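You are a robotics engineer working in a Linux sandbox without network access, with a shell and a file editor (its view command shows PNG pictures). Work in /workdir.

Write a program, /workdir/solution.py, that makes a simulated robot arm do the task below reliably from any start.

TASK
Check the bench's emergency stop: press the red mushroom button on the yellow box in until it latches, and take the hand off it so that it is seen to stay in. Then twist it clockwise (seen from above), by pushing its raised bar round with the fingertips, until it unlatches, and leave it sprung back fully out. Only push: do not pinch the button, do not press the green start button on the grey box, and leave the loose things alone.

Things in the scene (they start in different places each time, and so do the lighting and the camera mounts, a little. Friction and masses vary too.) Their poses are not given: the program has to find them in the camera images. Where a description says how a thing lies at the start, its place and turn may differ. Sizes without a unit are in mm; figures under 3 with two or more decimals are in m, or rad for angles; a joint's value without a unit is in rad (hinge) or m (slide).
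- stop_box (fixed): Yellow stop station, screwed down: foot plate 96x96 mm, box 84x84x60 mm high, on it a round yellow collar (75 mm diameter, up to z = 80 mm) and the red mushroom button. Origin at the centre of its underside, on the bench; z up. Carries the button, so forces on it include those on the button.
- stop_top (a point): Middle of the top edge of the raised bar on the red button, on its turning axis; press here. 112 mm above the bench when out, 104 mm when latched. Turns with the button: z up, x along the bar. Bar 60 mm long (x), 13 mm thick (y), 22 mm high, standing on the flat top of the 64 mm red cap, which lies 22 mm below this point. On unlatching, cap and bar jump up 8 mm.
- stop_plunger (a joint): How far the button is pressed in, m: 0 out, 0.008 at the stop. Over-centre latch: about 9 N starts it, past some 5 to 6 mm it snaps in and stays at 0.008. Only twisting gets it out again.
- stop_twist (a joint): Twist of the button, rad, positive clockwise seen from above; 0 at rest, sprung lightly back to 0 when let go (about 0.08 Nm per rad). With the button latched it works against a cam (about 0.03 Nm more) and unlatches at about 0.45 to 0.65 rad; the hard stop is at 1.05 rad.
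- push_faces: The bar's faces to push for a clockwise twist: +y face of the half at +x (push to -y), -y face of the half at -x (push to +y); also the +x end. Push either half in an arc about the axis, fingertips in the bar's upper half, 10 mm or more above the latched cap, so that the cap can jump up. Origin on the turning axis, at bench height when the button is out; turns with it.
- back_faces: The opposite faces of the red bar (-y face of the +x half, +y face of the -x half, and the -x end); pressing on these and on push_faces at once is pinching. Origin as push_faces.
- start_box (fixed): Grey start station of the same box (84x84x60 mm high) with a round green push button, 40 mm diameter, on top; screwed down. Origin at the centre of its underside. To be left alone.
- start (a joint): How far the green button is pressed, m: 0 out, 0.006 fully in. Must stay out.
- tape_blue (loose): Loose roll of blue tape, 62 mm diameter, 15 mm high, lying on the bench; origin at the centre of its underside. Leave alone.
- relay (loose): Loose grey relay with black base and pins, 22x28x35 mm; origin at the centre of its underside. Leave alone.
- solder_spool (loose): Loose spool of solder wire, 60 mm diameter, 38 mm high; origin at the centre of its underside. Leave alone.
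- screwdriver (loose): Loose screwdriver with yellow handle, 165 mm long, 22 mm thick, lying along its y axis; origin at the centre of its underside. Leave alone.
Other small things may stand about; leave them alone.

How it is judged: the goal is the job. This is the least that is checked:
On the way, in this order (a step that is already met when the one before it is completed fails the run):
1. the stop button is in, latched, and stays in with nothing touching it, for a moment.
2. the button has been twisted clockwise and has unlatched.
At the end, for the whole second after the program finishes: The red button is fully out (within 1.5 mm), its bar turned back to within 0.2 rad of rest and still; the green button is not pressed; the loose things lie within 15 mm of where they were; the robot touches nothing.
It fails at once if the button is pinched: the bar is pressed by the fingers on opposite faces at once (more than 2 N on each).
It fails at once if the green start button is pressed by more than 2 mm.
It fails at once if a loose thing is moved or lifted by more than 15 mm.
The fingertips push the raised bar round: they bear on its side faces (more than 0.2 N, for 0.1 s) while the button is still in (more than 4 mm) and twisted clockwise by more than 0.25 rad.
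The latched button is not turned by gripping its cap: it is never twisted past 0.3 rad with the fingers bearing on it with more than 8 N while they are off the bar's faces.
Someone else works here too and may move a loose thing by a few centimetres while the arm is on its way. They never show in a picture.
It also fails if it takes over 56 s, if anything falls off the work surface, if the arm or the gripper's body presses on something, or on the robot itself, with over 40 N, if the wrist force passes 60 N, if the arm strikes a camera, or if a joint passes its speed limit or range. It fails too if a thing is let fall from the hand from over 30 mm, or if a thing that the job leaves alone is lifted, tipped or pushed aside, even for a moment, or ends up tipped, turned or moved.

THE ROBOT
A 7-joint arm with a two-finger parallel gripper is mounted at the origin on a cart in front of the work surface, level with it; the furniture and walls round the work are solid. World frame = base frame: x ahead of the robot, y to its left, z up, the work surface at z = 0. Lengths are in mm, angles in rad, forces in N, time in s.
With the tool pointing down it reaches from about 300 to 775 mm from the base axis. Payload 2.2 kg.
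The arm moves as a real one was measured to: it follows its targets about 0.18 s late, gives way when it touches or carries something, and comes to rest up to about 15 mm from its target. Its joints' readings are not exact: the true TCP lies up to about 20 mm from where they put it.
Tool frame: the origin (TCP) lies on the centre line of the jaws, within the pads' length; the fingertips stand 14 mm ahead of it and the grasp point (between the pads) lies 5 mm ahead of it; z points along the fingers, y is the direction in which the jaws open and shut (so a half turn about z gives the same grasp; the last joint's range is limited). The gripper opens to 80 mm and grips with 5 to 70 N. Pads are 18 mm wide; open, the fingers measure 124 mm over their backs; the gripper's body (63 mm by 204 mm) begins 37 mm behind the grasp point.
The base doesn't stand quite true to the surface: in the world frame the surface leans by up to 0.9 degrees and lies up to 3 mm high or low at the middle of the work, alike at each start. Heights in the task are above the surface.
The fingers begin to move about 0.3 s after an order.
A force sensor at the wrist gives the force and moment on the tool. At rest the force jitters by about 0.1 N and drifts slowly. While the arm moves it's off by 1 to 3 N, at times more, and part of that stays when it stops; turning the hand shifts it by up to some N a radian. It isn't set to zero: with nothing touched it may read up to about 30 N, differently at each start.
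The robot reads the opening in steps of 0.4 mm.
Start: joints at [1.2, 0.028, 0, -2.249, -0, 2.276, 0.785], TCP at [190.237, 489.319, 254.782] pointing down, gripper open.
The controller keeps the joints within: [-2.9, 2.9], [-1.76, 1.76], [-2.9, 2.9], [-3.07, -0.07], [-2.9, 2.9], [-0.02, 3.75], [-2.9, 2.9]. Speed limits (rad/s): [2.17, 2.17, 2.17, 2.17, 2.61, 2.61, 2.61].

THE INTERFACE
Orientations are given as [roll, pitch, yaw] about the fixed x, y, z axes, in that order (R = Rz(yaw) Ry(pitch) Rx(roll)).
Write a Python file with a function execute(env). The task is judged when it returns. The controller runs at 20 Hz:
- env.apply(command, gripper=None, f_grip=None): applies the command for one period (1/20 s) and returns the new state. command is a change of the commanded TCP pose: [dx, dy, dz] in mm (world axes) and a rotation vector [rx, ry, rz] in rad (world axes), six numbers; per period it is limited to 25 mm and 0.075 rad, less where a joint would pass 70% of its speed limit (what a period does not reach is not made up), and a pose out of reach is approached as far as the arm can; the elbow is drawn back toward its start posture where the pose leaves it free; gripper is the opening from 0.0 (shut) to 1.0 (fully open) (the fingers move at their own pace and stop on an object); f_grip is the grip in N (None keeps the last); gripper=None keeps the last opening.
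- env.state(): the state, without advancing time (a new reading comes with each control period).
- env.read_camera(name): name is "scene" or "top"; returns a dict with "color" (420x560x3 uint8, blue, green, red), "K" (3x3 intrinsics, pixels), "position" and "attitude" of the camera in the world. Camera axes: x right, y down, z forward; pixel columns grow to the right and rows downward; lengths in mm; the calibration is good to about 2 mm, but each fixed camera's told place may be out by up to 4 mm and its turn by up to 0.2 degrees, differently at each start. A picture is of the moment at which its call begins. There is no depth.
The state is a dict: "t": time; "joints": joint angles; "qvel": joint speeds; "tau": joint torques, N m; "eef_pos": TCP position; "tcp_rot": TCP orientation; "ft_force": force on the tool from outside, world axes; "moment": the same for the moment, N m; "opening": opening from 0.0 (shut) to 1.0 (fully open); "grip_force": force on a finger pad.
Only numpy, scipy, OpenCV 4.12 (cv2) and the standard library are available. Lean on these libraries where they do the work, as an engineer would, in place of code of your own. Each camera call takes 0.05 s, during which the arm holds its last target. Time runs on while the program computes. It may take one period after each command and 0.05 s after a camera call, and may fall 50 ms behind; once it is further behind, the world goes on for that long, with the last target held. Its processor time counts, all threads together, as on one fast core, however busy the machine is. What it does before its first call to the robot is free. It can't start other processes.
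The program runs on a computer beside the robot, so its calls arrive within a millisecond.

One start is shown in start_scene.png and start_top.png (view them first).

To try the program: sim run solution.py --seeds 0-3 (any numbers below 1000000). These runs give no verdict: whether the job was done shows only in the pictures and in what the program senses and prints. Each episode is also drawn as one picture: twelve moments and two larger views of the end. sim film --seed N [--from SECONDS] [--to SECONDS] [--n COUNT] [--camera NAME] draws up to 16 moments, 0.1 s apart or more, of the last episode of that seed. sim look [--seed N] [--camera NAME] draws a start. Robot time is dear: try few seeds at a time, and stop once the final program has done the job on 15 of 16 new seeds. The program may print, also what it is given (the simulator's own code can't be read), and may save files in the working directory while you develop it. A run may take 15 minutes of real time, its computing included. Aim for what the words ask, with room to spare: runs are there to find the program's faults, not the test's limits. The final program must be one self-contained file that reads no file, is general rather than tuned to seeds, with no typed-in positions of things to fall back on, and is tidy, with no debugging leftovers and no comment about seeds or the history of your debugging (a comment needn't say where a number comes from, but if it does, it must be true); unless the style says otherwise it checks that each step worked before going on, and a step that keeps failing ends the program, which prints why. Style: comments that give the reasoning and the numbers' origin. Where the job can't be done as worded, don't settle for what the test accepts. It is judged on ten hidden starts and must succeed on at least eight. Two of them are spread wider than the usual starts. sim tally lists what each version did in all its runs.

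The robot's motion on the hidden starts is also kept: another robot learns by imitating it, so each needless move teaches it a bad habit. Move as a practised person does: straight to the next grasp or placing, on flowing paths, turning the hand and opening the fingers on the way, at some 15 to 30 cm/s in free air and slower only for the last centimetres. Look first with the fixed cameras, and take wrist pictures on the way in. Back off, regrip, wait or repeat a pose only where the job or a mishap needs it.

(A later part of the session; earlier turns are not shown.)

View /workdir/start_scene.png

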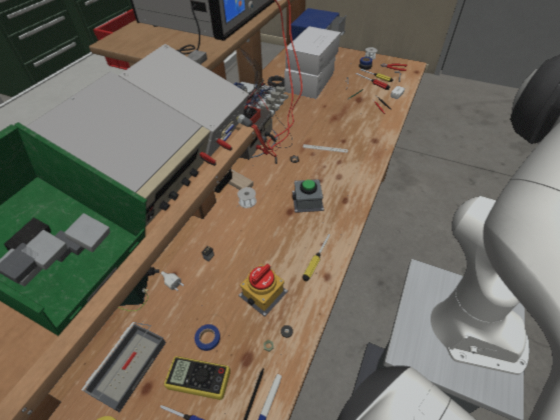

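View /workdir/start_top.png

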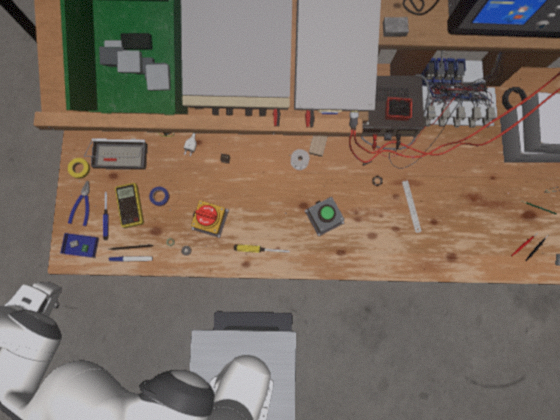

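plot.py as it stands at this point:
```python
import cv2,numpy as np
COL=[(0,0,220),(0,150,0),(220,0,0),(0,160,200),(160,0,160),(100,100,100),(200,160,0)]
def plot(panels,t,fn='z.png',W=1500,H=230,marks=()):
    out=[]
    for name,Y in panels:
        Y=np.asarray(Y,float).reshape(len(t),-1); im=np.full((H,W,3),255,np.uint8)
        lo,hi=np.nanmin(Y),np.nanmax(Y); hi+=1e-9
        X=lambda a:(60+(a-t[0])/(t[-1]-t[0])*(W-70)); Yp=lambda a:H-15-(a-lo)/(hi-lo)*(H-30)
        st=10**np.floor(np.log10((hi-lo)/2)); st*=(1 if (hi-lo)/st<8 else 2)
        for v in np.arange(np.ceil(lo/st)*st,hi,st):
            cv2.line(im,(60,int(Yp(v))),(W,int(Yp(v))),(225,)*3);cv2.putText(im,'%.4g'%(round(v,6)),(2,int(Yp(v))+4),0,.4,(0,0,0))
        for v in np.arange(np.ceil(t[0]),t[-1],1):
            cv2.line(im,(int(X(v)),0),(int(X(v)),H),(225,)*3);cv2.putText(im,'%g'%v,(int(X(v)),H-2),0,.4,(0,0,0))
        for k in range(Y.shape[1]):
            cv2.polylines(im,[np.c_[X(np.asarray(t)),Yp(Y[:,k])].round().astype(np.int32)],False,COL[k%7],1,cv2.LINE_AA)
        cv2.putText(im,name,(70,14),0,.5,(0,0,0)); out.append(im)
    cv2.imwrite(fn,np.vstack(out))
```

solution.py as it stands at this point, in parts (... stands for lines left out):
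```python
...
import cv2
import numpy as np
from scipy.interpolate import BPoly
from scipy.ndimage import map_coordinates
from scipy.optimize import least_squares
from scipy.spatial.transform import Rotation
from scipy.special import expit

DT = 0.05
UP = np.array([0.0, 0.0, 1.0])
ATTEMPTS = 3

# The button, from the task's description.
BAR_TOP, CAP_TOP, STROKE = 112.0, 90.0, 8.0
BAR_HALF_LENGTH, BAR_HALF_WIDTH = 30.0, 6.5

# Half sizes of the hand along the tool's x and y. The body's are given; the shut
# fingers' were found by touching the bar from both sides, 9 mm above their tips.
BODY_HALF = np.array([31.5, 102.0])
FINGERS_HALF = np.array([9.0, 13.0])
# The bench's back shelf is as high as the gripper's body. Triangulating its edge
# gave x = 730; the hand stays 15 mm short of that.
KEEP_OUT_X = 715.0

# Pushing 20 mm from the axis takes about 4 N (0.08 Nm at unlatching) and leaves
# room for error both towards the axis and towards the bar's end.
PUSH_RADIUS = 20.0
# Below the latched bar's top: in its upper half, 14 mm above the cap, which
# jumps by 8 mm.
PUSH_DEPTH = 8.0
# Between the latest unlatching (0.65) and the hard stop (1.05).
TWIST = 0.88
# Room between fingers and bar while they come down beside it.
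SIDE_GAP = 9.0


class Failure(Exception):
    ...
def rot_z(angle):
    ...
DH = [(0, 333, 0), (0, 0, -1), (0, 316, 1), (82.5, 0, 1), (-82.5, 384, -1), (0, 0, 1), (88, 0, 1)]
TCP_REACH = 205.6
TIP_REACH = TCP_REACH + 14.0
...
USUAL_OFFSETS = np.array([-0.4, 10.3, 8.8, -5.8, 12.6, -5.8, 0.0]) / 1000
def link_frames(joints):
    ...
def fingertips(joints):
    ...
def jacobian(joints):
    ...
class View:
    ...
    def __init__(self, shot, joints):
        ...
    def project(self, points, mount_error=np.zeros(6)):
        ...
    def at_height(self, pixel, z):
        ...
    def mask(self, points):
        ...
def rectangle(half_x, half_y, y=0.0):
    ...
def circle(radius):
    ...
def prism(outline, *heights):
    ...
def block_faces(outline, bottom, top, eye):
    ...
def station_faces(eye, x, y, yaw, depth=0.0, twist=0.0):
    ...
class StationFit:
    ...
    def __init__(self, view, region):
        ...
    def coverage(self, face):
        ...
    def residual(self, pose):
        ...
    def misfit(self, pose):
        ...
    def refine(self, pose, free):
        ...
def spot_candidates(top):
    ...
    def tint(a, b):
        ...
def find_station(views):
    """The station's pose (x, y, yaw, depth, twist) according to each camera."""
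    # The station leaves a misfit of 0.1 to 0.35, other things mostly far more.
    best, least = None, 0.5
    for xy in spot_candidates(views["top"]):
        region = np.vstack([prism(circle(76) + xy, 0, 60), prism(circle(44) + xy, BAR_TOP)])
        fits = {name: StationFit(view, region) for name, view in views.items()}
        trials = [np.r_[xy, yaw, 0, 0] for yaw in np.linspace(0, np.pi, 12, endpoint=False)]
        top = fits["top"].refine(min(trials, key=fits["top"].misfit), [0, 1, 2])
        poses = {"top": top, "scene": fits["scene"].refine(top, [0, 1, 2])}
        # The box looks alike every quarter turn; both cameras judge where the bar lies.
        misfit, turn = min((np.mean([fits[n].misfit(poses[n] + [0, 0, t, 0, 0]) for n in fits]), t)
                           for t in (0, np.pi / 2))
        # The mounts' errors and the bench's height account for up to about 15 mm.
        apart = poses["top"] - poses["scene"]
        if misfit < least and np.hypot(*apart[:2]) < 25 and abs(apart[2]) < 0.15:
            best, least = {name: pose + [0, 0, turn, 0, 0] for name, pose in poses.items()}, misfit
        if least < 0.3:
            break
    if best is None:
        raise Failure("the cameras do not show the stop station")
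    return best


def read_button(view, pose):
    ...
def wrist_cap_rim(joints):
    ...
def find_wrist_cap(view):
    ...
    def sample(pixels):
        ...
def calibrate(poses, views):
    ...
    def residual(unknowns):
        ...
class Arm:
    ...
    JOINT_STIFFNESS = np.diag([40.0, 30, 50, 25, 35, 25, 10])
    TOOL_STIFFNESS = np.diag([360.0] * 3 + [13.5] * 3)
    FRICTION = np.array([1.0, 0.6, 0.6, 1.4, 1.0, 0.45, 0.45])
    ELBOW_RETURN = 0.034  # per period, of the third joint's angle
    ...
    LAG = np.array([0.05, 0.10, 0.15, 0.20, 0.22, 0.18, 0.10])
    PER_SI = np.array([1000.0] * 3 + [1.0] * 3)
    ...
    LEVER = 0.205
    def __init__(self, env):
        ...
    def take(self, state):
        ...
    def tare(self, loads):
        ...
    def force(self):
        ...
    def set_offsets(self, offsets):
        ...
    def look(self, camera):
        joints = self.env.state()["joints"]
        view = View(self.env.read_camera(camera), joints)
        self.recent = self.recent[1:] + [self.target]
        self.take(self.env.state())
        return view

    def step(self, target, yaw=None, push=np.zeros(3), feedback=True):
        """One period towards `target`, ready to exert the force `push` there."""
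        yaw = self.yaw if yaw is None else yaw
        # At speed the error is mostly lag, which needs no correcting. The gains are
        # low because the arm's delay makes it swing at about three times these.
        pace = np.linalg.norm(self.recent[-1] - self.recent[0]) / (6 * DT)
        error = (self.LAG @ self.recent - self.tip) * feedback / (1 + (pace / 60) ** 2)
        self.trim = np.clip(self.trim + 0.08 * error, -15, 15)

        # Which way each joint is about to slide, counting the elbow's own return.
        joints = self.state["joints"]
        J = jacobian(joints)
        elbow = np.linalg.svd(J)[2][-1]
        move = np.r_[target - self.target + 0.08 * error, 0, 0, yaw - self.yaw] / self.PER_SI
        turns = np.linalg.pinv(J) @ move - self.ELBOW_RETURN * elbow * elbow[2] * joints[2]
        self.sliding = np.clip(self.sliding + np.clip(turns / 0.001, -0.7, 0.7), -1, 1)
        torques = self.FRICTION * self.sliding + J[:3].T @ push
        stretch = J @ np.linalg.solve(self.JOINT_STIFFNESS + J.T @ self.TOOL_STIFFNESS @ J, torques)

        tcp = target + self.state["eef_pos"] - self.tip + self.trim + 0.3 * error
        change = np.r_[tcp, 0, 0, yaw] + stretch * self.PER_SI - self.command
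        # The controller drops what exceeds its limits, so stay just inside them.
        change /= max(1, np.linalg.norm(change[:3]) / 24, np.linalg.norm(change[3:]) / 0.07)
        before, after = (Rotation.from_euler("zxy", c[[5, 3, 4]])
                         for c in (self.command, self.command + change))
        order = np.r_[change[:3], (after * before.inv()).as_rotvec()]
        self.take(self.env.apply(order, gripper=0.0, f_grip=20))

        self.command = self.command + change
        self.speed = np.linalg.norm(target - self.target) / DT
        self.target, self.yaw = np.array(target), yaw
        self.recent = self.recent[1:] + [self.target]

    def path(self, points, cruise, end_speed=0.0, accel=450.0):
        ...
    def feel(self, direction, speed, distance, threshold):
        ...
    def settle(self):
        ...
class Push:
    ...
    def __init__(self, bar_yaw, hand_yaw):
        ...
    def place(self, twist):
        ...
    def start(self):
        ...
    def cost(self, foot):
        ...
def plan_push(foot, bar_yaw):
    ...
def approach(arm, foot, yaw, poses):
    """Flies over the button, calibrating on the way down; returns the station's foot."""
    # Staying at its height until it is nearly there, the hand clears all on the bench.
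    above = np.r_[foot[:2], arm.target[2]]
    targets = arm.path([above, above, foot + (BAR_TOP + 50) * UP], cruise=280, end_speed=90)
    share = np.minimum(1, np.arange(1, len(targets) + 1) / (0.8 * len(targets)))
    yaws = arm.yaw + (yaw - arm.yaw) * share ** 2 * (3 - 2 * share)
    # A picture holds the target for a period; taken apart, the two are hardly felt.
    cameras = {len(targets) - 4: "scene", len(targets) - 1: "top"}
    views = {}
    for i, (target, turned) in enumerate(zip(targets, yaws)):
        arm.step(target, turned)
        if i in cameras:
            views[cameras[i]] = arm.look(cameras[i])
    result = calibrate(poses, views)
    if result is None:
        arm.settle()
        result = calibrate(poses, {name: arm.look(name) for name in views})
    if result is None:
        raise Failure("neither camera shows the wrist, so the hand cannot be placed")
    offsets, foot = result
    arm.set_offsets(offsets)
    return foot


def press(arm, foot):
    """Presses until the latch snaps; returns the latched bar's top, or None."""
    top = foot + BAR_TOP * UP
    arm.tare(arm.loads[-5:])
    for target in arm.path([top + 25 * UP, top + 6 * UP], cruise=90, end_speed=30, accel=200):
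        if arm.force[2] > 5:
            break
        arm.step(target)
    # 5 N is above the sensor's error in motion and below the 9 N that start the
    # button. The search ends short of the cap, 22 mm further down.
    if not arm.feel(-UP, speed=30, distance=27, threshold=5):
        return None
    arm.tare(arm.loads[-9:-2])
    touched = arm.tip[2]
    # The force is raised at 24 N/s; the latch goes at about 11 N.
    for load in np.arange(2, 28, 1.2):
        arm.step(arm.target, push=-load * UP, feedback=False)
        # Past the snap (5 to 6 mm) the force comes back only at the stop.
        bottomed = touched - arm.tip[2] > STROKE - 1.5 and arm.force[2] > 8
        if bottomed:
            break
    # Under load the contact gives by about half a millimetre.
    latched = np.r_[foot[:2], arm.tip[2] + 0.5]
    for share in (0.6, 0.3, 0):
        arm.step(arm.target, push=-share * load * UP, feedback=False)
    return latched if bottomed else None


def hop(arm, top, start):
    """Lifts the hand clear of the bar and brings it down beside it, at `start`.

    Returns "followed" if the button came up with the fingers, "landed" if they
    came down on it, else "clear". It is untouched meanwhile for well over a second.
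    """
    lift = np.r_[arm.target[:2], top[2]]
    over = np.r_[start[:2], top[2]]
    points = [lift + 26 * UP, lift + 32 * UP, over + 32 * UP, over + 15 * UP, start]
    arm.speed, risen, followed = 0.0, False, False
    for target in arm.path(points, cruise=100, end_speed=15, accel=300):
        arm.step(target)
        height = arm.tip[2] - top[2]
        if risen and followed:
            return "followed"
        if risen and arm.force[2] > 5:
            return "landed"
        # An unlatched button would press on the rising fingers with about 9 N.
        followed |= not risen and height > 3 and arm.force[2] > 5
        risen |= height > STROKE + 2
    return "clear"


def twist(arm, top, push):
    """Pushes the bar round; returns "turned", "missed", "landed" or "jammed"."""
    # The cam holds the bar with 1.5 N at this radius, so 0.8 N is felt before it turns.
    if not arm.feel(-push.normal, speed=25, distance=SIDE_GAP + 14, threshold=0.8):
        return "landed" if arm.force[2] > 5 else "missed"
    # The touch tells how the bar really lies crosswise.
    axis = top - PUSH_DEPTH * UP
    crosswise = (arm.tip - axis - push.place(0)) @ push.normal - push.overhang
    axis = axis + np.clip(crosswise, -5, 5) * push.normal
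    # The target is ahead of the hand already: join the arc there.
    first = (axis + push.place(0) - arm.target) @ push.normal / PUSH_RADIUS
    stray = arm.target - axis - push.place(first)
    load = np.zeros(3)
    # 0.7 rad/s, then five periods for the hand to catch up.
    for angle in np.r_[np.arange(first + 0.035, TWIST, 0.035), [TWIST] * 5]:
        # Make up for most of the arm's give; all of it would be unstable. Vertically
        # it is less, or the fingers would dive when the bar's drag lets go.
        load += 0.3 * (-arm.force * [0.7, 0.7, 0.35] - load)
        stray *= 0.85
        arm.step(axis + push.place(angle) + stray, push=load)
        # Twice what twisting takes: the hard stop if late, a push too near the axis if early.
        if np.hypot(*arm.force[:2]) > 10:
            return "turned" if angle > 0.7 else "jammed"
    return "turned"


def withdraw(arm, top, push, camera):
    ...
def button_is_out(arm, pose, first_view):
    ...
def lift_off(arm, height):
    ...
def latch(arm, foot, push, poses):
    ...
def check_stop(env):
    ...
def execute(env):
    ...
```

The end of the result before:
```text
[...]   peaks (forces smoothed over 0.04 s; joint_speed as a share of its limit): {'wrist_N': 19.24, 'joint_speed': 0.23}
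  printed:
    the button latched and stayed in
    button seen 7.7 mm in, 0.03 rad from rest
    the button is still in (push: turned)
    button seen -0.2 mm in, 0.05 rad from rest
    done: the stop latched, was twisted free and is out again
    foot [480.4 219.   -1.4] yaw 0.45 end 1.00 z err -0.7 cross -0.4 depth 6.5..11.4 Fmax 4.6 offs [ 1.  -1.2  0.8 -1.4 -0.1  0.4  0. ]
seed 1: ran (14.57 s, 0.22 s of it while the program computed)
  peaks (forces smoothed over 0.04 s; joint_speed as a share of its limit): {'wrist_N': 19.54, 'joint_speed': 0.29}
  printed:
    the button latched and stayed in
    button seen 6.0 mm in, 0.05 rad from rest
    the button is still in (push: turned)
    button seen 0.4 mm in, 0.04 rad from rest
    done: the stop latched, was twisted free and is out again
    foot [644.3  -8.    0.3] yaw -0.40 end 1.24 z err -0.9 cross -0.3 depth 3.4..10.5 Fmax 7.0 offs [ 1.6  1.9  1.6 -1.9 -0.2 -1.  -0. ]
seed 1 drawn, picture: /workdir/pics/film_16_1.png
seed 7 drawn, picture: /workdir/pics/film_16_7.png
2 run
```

```bash
cd /workdir; cat > v5.py <<'E'
import pickle,numpy as np,sys,glob,os
from plot import plot
P=[]
for f in sys.argv[1:]:
    I,log,pics=pickle.load(open(f,'rb')); p=I['push'];R=np.array([p['along'],p['normal'],[0,0,1]]).T
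    t=np.array([l[5]['t'] for l in log]);tt=np.arange(0,12,.05);ip=lambda A:np.array([np.interp(tt,t,a) for a in np.array(A).T]).T
    X=np.array([l[2] for l in log]);v=np.linalg.norm(np.gradient(X,t,axis=0),axis=1)
    P+=[(f+' pos',np.clip(ip([(l[2]-I['top'])@R for l in log]),-20,45)),('F',np.clip(ip([l[3]@R for l in log]),-6,12)),('speed',ip(v[:,None]))]
plot(P,tt,H=240)
E
python3 v5.py data/r_674_26.pkl data/r_606_-303.pkl 2>/dev/null || python3 v5.py data/r_674_* data/r_606_*
```

View /workdir/z.png

View /workdir/pics/film_14_137.png

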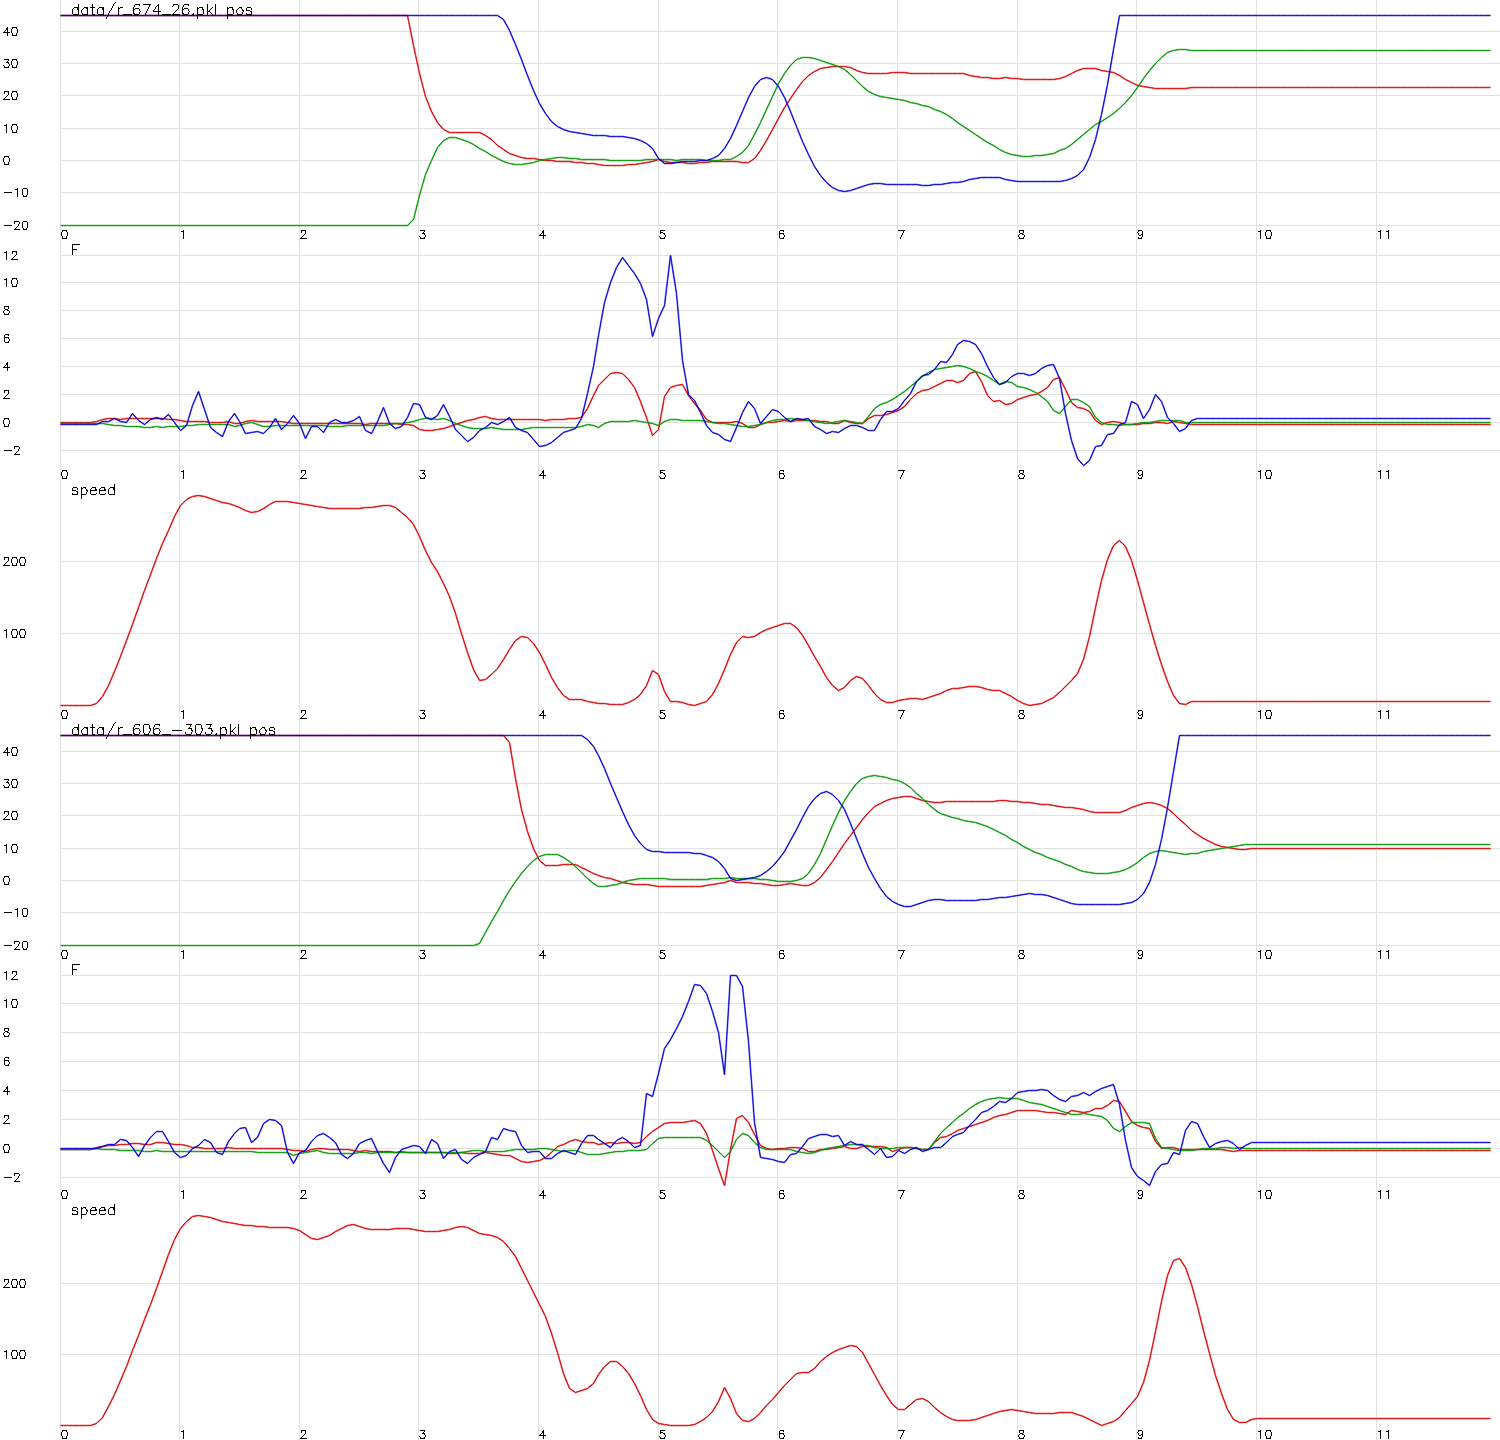

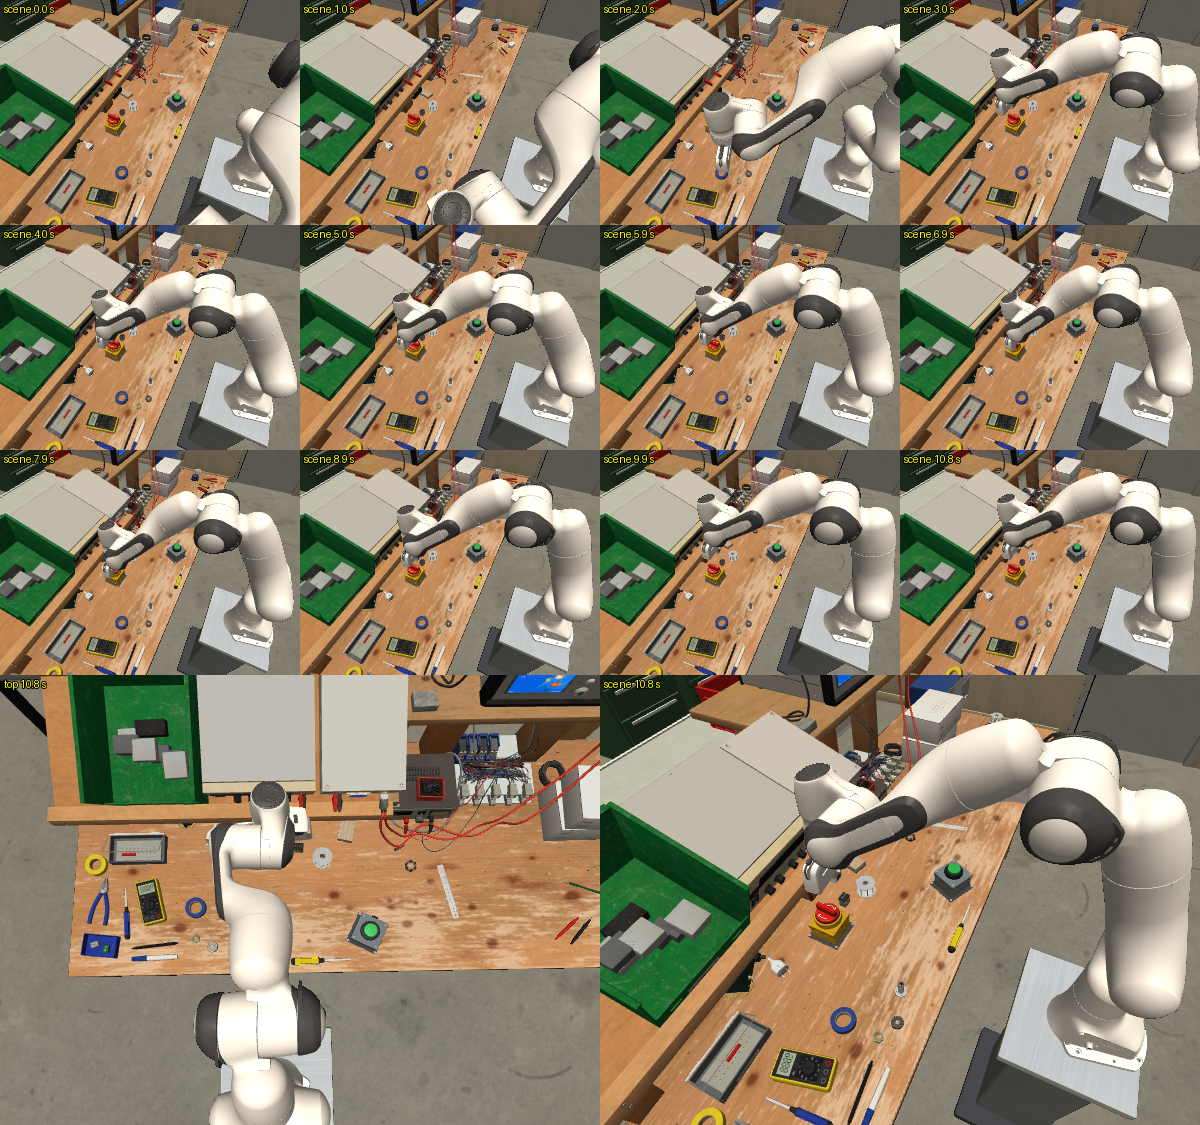

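```bash
cd /workdir; cat > prof.txt <<'E'

import pickle
def execute(env):
    arm=Arm(env); views={n:arm.look(n) for n in('scene','top')}; poses=find_station(views)
    x,y,b=(poses['scene'][:3]+poses['top'][:3])/2; b=(b+np.pi/2)%np.pi-np.pi/2; print(b)
    foot=approach(arm,np.array([x,y,0]),b+np.pi/2,poses); n=rot_z(b)[:,1]; out=[]
    def go(pts,v=80,yaw=None):
        arm.speed=0; T=arm.path(pts,v,accel=300); y0=arm.yaw
        for t in T: arm.step(t)
        arm.settle()
    top=foot+112*UP; go([top+8*UP]); arm.tare(arm.loads[-3:]); arm.feel(-UP,12,20,3); top[2]=arm.tip[2]; print(top)
    def rec(k): out.append((k,(arm.tip-top)@n,arm.tip[2]-top[2],arm.force@n,arm.force[2],arm.state['tcp_rot']))
    for k,half in ((0,9),(1,14)):
        if k:
            go([top+12*UP])
            for yy in np.linspace(arm.yaw,b,28): arm.step(arm.target,yy)
            arm.settle(); arm.tare(arm.loads[-3:])
        s=top+n*(half+14); go([top+14*UP,s+14*UP,s+10*UP,s-15*UP]); arm.feel(-n,15,20,1.5)
        for i in range(110):
            e=2.-arm.force@n
            arm.step(arm.target+UP*.17-n*np.clip(e*.12,-.3,.25),push=-2*n); rec(k)
            if arm.tip[2]>top[2]+1: break
        s=top+n*(half-4 if k==0 else 5); go([arm.target+8*UP,s+10*UP,s+4*UP]); arm.feel(-UP,12,20,2.5)
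        for i in range(130):
            e=3.-arm.force[2]
            arm.step(arm.target+n*.15-UP*np.clip(e*.08,-.3,.2),push=-2.5*UP); rec(k+2)
            if arm.tip[2]<top[2]-12: break
        go([arm.target+25*UP])
    pickle.dump(out,open('data/prof.pkl','wb'))
E
cat solution.py prof.txt > dev3.py; sim run dev3.py --seeds 6
cat > v6.py <<'E'
import pickle,cv2,numpy as np
from plot import COL
o=pickle.load(open('data/prof.pkl','rb'));im=np.full((900,1100,3),255,np.uint8);S=40
P=lambda y,z:(int(30+(y-4)*S),int(140-z*S))
for y in range(4,30): cv2.line(im,P(y,3),P(y,-18),(230,)*3);cv2.putText(im,str(y),P(y,3),0,.4,(0,0,0))
for z in range(-18,4): cv2.line(im,P(4,z),P(30,z),(230,)*3);cv2.putText(im,str(z),(0,P(4,z)[1]),0,.4,(0,0,0))
for k,y,z,fy,fz,r in o:
    if np.hypot(fy,fz)>1.2: cv2.circle(im,P(y,z),3,COL[k],-1);cv2.line(im,P(y,z),P(y+fy*.15,z+fz*.15),COL[k])
print(o[20][-1],o[-20][-1]);cv2.imwrite('z.png',im)
E
python3 v6.py
```

View /workdir/z.png

```text
seed 6: ran (37.44 s, 0.09 s of it while the program computed)
  peaks (forces smoothed over 0.04 s; joint_speed as a share of its limit): {'wrist_N': 6.84, 'joint_speed': 0.44}
  printed:
    0.01831657492917027
    [478.10905532 -36.44225641 114.12718102]
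seed 6 drawn, picture: /workdir/pics/film_17_6.png
1 run
[3.13518027e+00 4.11451991e-04 1.58782241e+00] [3.13847253 0.00875065 0.01767406]
```

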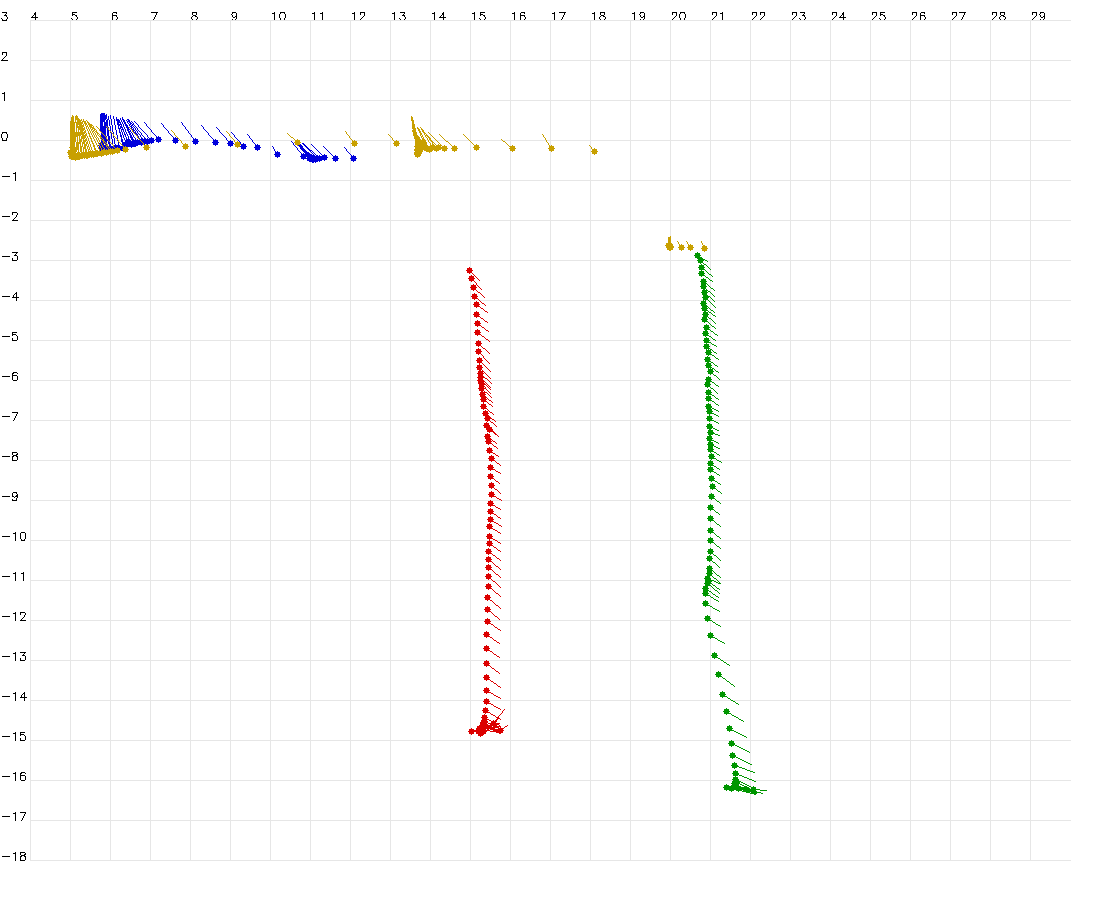

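```bash
cd /workdir; python3 - <<'E'
s=open('solution.py').read()
def rep(a,b):
    global s
    assert s.count(a)==1,a
    s=s.replace(a,b)
rep("""# fingers' were found by touching the bar from both sides, 9 mm above their tips.""","""# fingertips' were found by touching the bar from both sides at various yaws.""")
rep("[9.0, 13.0]","[9.0, 13.5]")
rep("""# Below the latched bar's top: in its upper half, 14 mm above the cap, which
# jumps by 8 mm.
PUSH_DEPTH = 8.0""","""# Below the latched bar's top. Its side faces begin 3 mm down (traced by touch) and
# its upper half ends at 11 mm; the cap is left 13 mm for its jump of 8.
PUSH_DEPTH = 8.5""")
a=s.index("    # Staying at its height until"); b=s.index("    result = calibrate(poses, views)")
s=s[:a]+'''    # One curve, level at first and vertical at last, well above all on the bench.
    above = np.r_[foot[:2], arm.target[2]]
    targets = arm.path([above, foot + (BAR_TOP + 50) * UP], cruise=270, end_speed=90, accel=400)
    share = np.minimum(1, np.arange(1, len(targets) + 1) / (0.8 * len(targets)))
    yaws = arm.yaw + (yaw - arm.yaw) * share ** 2 * (3 - 2 * share)
    # A picture takes a period, so it replaces a step and the hand keeps its pace.
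    cameras = {len(targets) - 6: "scene", len(targets) - 3: "top"}
    views = {}
    for i, (target, turned) in enumerate(zip(targets, yaws)):
        if i in cameras:
            views[cameras[i]] = arm.look(cameras[i])
        else:
            arm.step(target, turned)
'''+s[b:]
rep("cruise=100, end_speed=15, accel=300","cruise=85, end_speed=15, accel=250")
rep("It is untouched meanwhile for well over a second.","Meanwhile it is untouched for about 1.5 s.")
open('solution.py','w').write(s)
import numpy as np
np.set_printoptions(precision=2,suppress=True)
D=np.load('dist.npy')
for k in (D[:,2].argsort()[:2],D[:,2].argsort()[-3:],D[:,1].argsort()[:2],D[:,5].argsort()[:1]): print(D[k])
E
cat solution.py wrap.txt > dev.py
```

```text
[[ 144.    425.17 -397.98    2.44    0.03    1.3 ]
 [ 139.    548.8  -381.24    2.68    0.05    1.34]]
[[147.   447.7  148.12   2.62   0.07   1.17]
 [150.   426.9  173.92  -0.05   0.06   1.21]
 [157.   434.2  203.95   0.09   0.06   1.15]]
[[ 128.    385.45 -363.92   -0.11    0.05    1.22]
 [ 148.    399.17 -321.77    0.04    0.06    1.28]]
[[ 132.    477.56 -150.96    1.15    0.06    1.09]]
```

```bash
cd /workdir; sim run dev.py --seeds 144,157,128,2 | grep -v drawn; python3 v5.py $(ls -t data/r_* | head -2)
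```

View /workdir/z.png

```text
seed 144: ran (11.47 s, 0.12 s of it while the program computed)
  peaks (forces smoothed over 0.04 s; joint_speed as a share of its limit): {'wrist_N': 17.72, 'joint_speed': 0.36}
  printed:
    the button latched and stayed in
    button seen -0.3 mm in, 0.06 rad from rest
    done: the stop latched, was twisted free and is out again
    foot [ 426.6 -395.1    0.4] yaw -0.35 end 1.24 z err 0.7 cross 0.6 depth 4.5..9.5 Fmax 6.7 offs [ 0.5  2.3  0.7 -2.9 -0.3  0.1 -0. ]
seed 157: ran (10.4 s, 0.55 s of it while the program computed)
  peaks (forces smoothed over 0.04 s; joint_speed as a share of its limit): {'wrist_N': 20.66, 'joint_speed': 0.26}
  printed:
    the button latched and stayed in
    button seen 0.2 mm in, 0.08 rad from rest
    done: the stop latched, was twisted free and is out again
    foot [434.7 204.7  -1.8] yaw 0.25 end 1.04 z err -0.4 cross -3.2 depth 5.8..8.1 Fmax 3.9 offs [ 0.2 -1.1  0.2  1.1 -0.4  0.4  0. ]
seed 128: ran (11.35 s, 0.1 s of it while the program computed)
  peaks (forces smoothed over 0.04 s; joint_speed as a share of its limit): {'wrist_N': 17.81, 'joint_speed': 0.41}
  printed:
    the button latched and stayed in
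    button seen 0.5 mm in, 0.08 rad from rest
    done: the stop latched, was twisted free and is out again
    foot [ 384.  -365.2    1.2] yaw 0.05 end 1.03 z err 0.6 cross -0.0 depth 6.9..10.3 Fmax 3.3 offs [-1.2  1.2 -1.3 -1.5  0.5 -0.1  0. ]
seed 2: ran (10.38 s, 0.13 s of it while the program computed)
  peaks (forces smoothed over 0.04 s; joint_speed as a share of its limit): {'wrist_N': 18.41, 'joint_speed': 0.22}
  printed:
    the button latched and stayed in
    button seen 0.3 mm in, 0.04 rad from rest
    done: the stop latched, was twisted free and is out again
    foot [611.2 170.6  -1.3] yaw -0.15 end 1.28 z err -0.9 cross -0.1 depth 4.5..8.2 Fmax 4.0 offs [ 1.6  2.3  1.5 -0.4 -0.6 -1.1  0. ]
4 run
```

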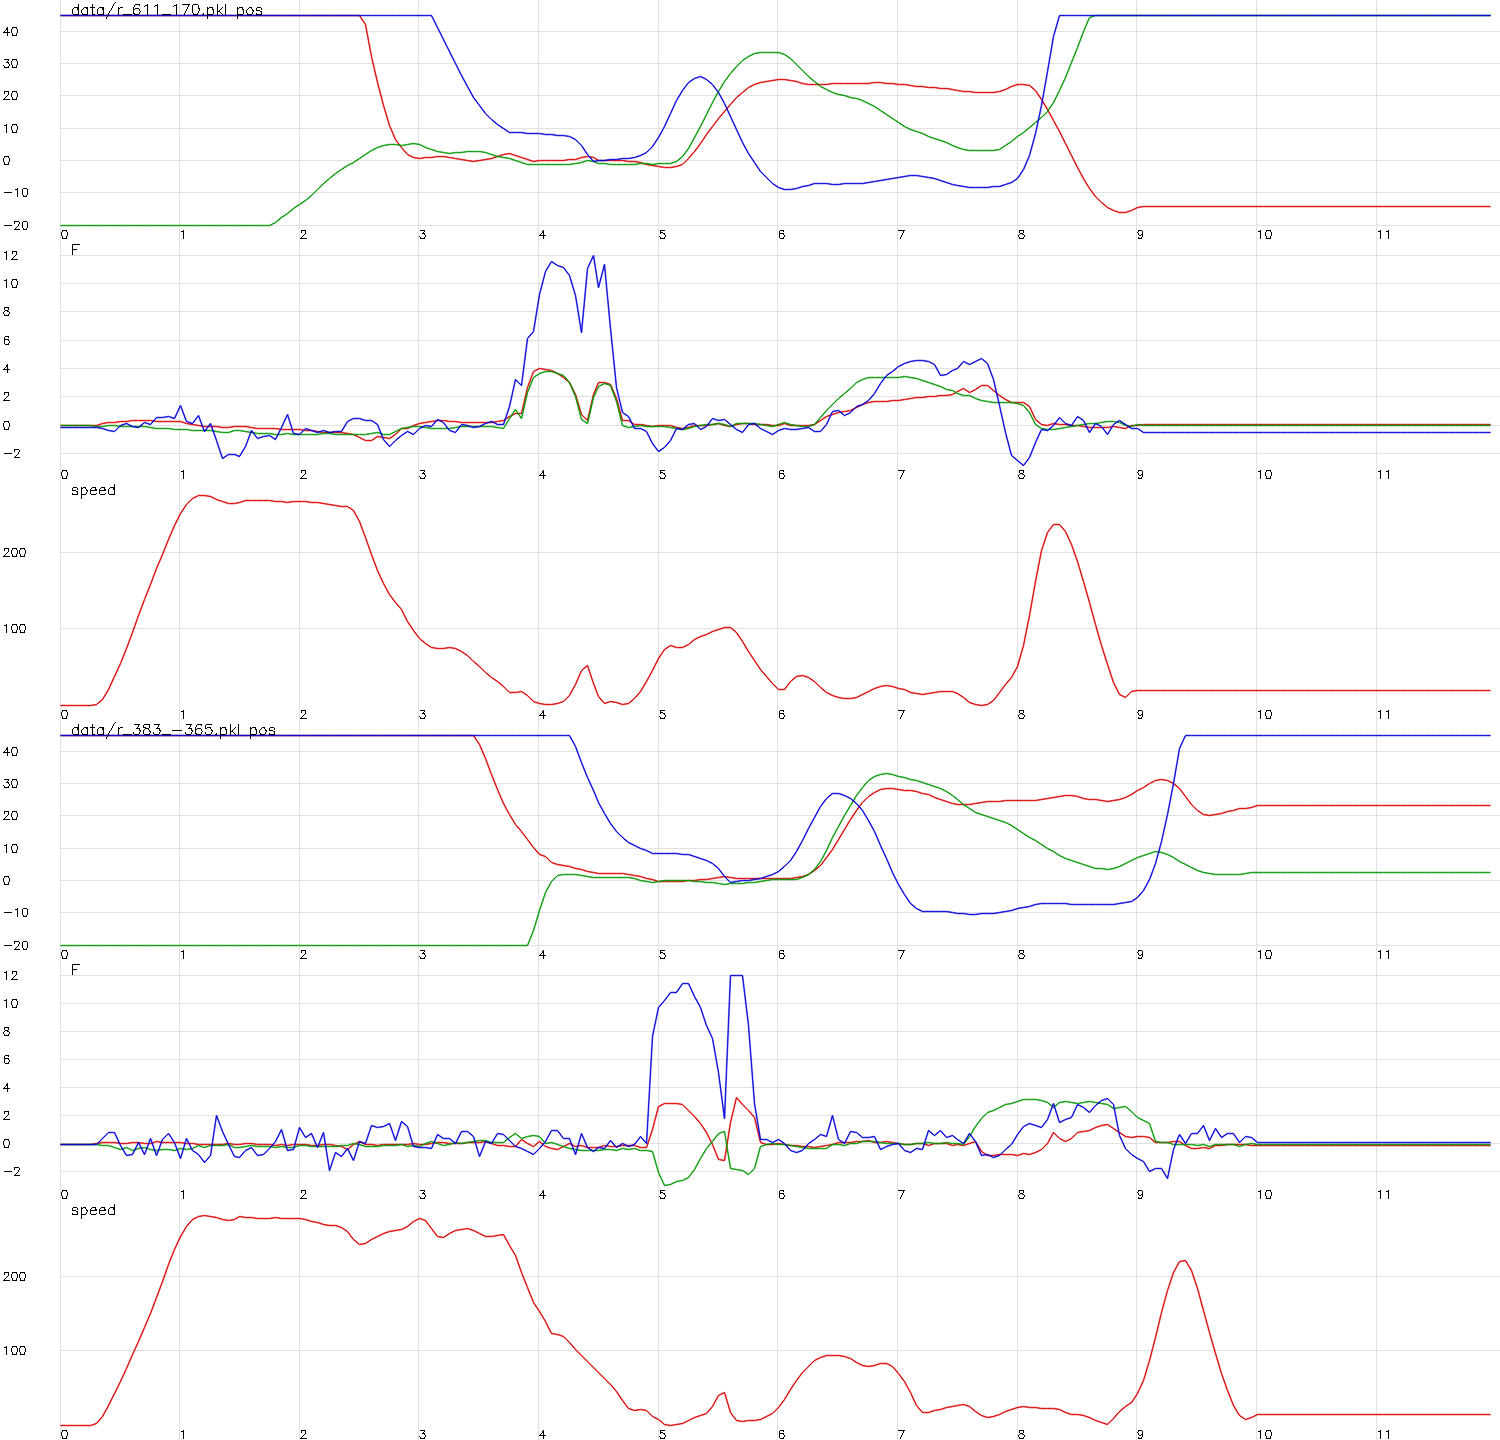

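```bash
cd /workdir; cat > chk.py <<'E'
import solution as S, numpy as np, pickle, glob, cv2
np.set_printoptions(precision=2,suppress=True,linewidth=170)
ims=[]
for f in sorted(glob.glob('data/r_*')):
    I,log,pics=pickle.load(open(f,'rb'))
    def V(i): v=S.View.__new__(S.View); v.__dict__=pics[i][1]; return v
    views={'scene':V(0),'top':V(1)}; P=I['find_station']; xy=next(S.spot_candidates(views['top']))
    region=np.vstack([S.prism(S.circle(76) + xy, 0, 60), S.prism(S.circle(44) + xy, 112)])
    m=np.array([[S.StationFit(views[n],region).misfit(P[n]+[0,0,t,0,0]) for t in (0,1.571)] for n in views]).ravel()
    a=S.read_button(V(0),P['scene']);b=S.read_button(V(-1),P['scene'])
    print(f[7:-4],m,(P['top']-P['scene'])[:3],[S.find_wrist_cap(V(i)) is not None and int(S.find_wrist_cap(V(i))[2].sum()) for i in (2,3)],a,b-a)
    u,v=V(0).project([*P['scene'][:2],90]).astype(int); ims.append(np.vstack([cv2.resize(V(i).image[v-40:v+40,u-40:u+40],None,fx=2.5,fy=2.5,interpolation=cv2.INTER_CUBIC) for i in (0,-1)]))
cv2.imwrite('z.png',np.hstack(ims[-8:]))
E
python3 chk.py
```

View /workdir/z.png

```text
383_-365 [0.14 0.21 0.27 0.33] [ 0.71 -0.69 -0.02] [37, 38] [0.69 0.02 0.12] [0.47 0.08 0.01]
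426_-395 [0.13 0.21 0.16 0.21] [-9.14 -1.54  0.02] [40, 40] [ 2.45 -0.01  0.12] [-0.34  0.06  0.  ]
434_204 [0.31 0.36 0.37 0.43] [ 4.04 -9.3  -0.02] [40, 32] [1.   0.03 0.21] [0.19 0.08 0.01]
480_218 [0.25 0.36 0.32 0.38] [-0.29 -2.94 -0.  ] [35, 39] [0.77 0.03 0.15] [-0.24  0.05  0.01]
606_-303 [0.15 0.22 0.15 0.21] [2.25 6.03 0.02] [31, 33] [ 0.88 -0.    0.2 ] [ 0.13  0.05 -0.  ]
611_170 [0.16 0.21 0.17 0.27] [ 7.54 -5.15 -0.  ] [37, 39] [3.61 0.05 0.18] [ 0.33  0.04 -0.01]
644_-8 [0.12 0.17 0.14 0.19] [-4.84  2.62  0.  ] [40, 35] [3.5  0.01 0.13] [0.43 0.04 0.01]
674_26 [0.22 0.3  0.13 0.18] [-0.12  2.57 -0.01] [40, 40] [0.67 0.02 0.12] [0.41 0.06 0.01]
```

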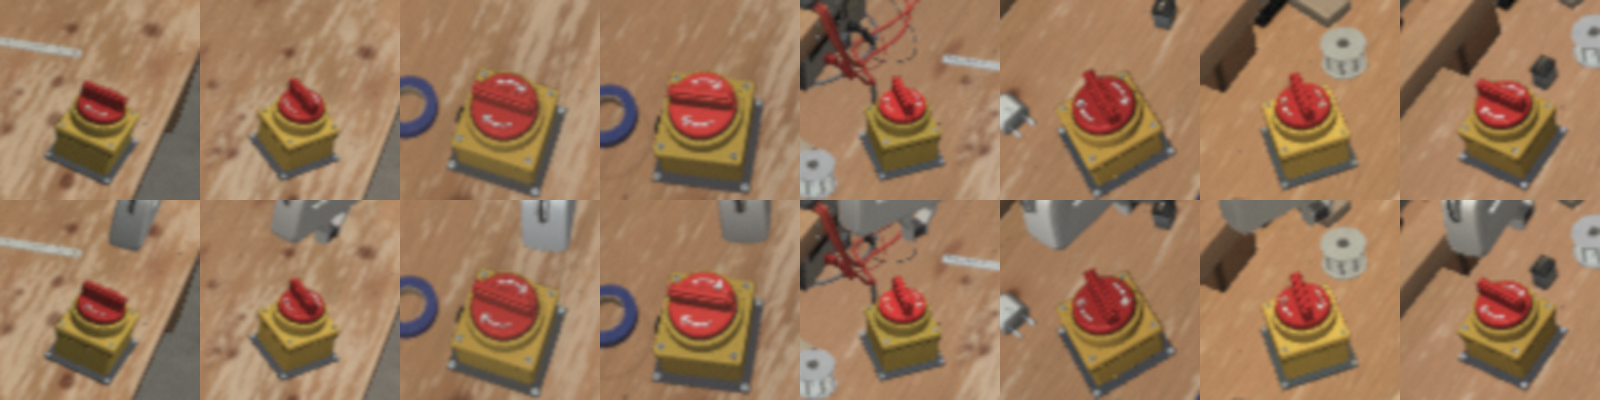

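```bash
cd /workdir; python3 - <<'E'
s=open('solution.py').read()
def rep(a,b):
    global s
    assert s.count(a)==1,a
    s=s.replace(a,b)
rep("""    # The station leaves a misfit of 0.1 to 0.35, other things mostly far more.
    best, least = None, 0.5""","""    # The station leaves a misfit of 0.1 to 0.35, mostly from the wood's grain round
    # it; the limit allows for things lying close by as well.
    best, least = None, 0.65""")
rep("if least < 0.3:","if least < 0.4:")
rep("""push=np.zeros(3), feedback=True):
        \"\"\"One period towards `target`, ready to exert the force `push` there.\"\"\"""","""push=np.zeros(3), feedback=1.0):
        \"\"\"One period towards `target`, ready to exert the force `push` there.

        `feedback` weights the correction of position errors, as a whole or per axis.
        \"\"\"""")
s=s.replace("feedback=False","feedback=0")
rep("""        # Make up for most of the arm's give; all of it would be unstable. Vertically
        # it is less, or the fingers would dive when the bar's drag lets go.
        load += 0.3 * (-arm.force * [0.7, 0.7, 0.35] - load)
        stray *= 0.85
        arm.step(axis + push.place(angle) + stray, push=load)
""","""        # Sideways, make up for most of the arm's give (all of it could run away).
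        # Vertically it stays soft, or the fingers' friction would hold the button in.
        load += 0.3 * (-0.7 * arm.force * LEVEL - load)
        stray *= 0.85
        arm.step(axis + push.place(angle) + stray, push=load, feedback=LEVEL)
""")
rep("UP = np.array([0.0, 0.0, 1.0])\n","UP = np.array([0.0, 0.0, 1.0])\nLEVEL = 1 - UP\n")
open('solution.py','w').write(s)
E
cat solution.py wrap.txt > dev.py;  sim run dev.py --seeds 106,132,139 | grep -v drawn; python3 v5.py $(ls -t data/r_* | head -2)
```

View /workdir/z.png

```text
seed 106: ran (10.56 s, 0.11 s of it while the program computed)
  peaks (forces smoothed over 0.04 s; joint_speed as a share of its limit): {'wrist_N': 20.27, 'joint_speed': 0.27}
  printed:
    the button latched and stayed in
    button seen -0.1 mm in, 0.03 rad from rest
    done: the stop latched, was twisted free and is out again
    foot [646.7 -33.2  -0.1] yaw -0.10 end 1.26 z err 2.0 cross -0.1 depth 4.4..10.0 Fmax 4.2 offs [-2.3  0.  -2.  -0.1  0.  -0.7 -0. ]
seed 132: ran (11.01 s, 0.11 s of it while the program computed)
  peaks (forces smoothed over 0.04 s; joint_speed as a share of its limit): {'wrist_N': 19.57, 'joint_speed': 0.27}
  printed:
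    the button latched and stayed in
    button seen 0.2 mm in, 0.06 rad from rest
    done: the stop latched, was twisted free and is out again
    foot [ 480.3 -152.3    0.4] yaw -0.05 end 1.26 z err 0.3 cross -2.7 depth 5.3..10.1 Fmax 3.8 offs [-0.2  1.3 -0.3 -0.3  0.5 -0.8  0. ]
seed 139: ran (11.77 s, 0.12 s of it while the program computed)
  peaks (forces smoothed over 0.04 s; joint_speed as a share of its limit): {'wrist_N': 18.17, 'joint_speed': 0.37}
  printed:
    the button latched and stayed in
    button seen -0.3 mm in, 0.05 rad from rest
    done: the stop latched, was twisted free and is out again
    foot [ 549.6 -381.2    1.7] yaw -0.10 end 1.25 z err 2.0 cross -1.3 depth 4.6..9.5 Fmax 4.0 offs [ 0.1  3.   0.5  1.3 -0.6 -1.2  0. ]
3 run
```

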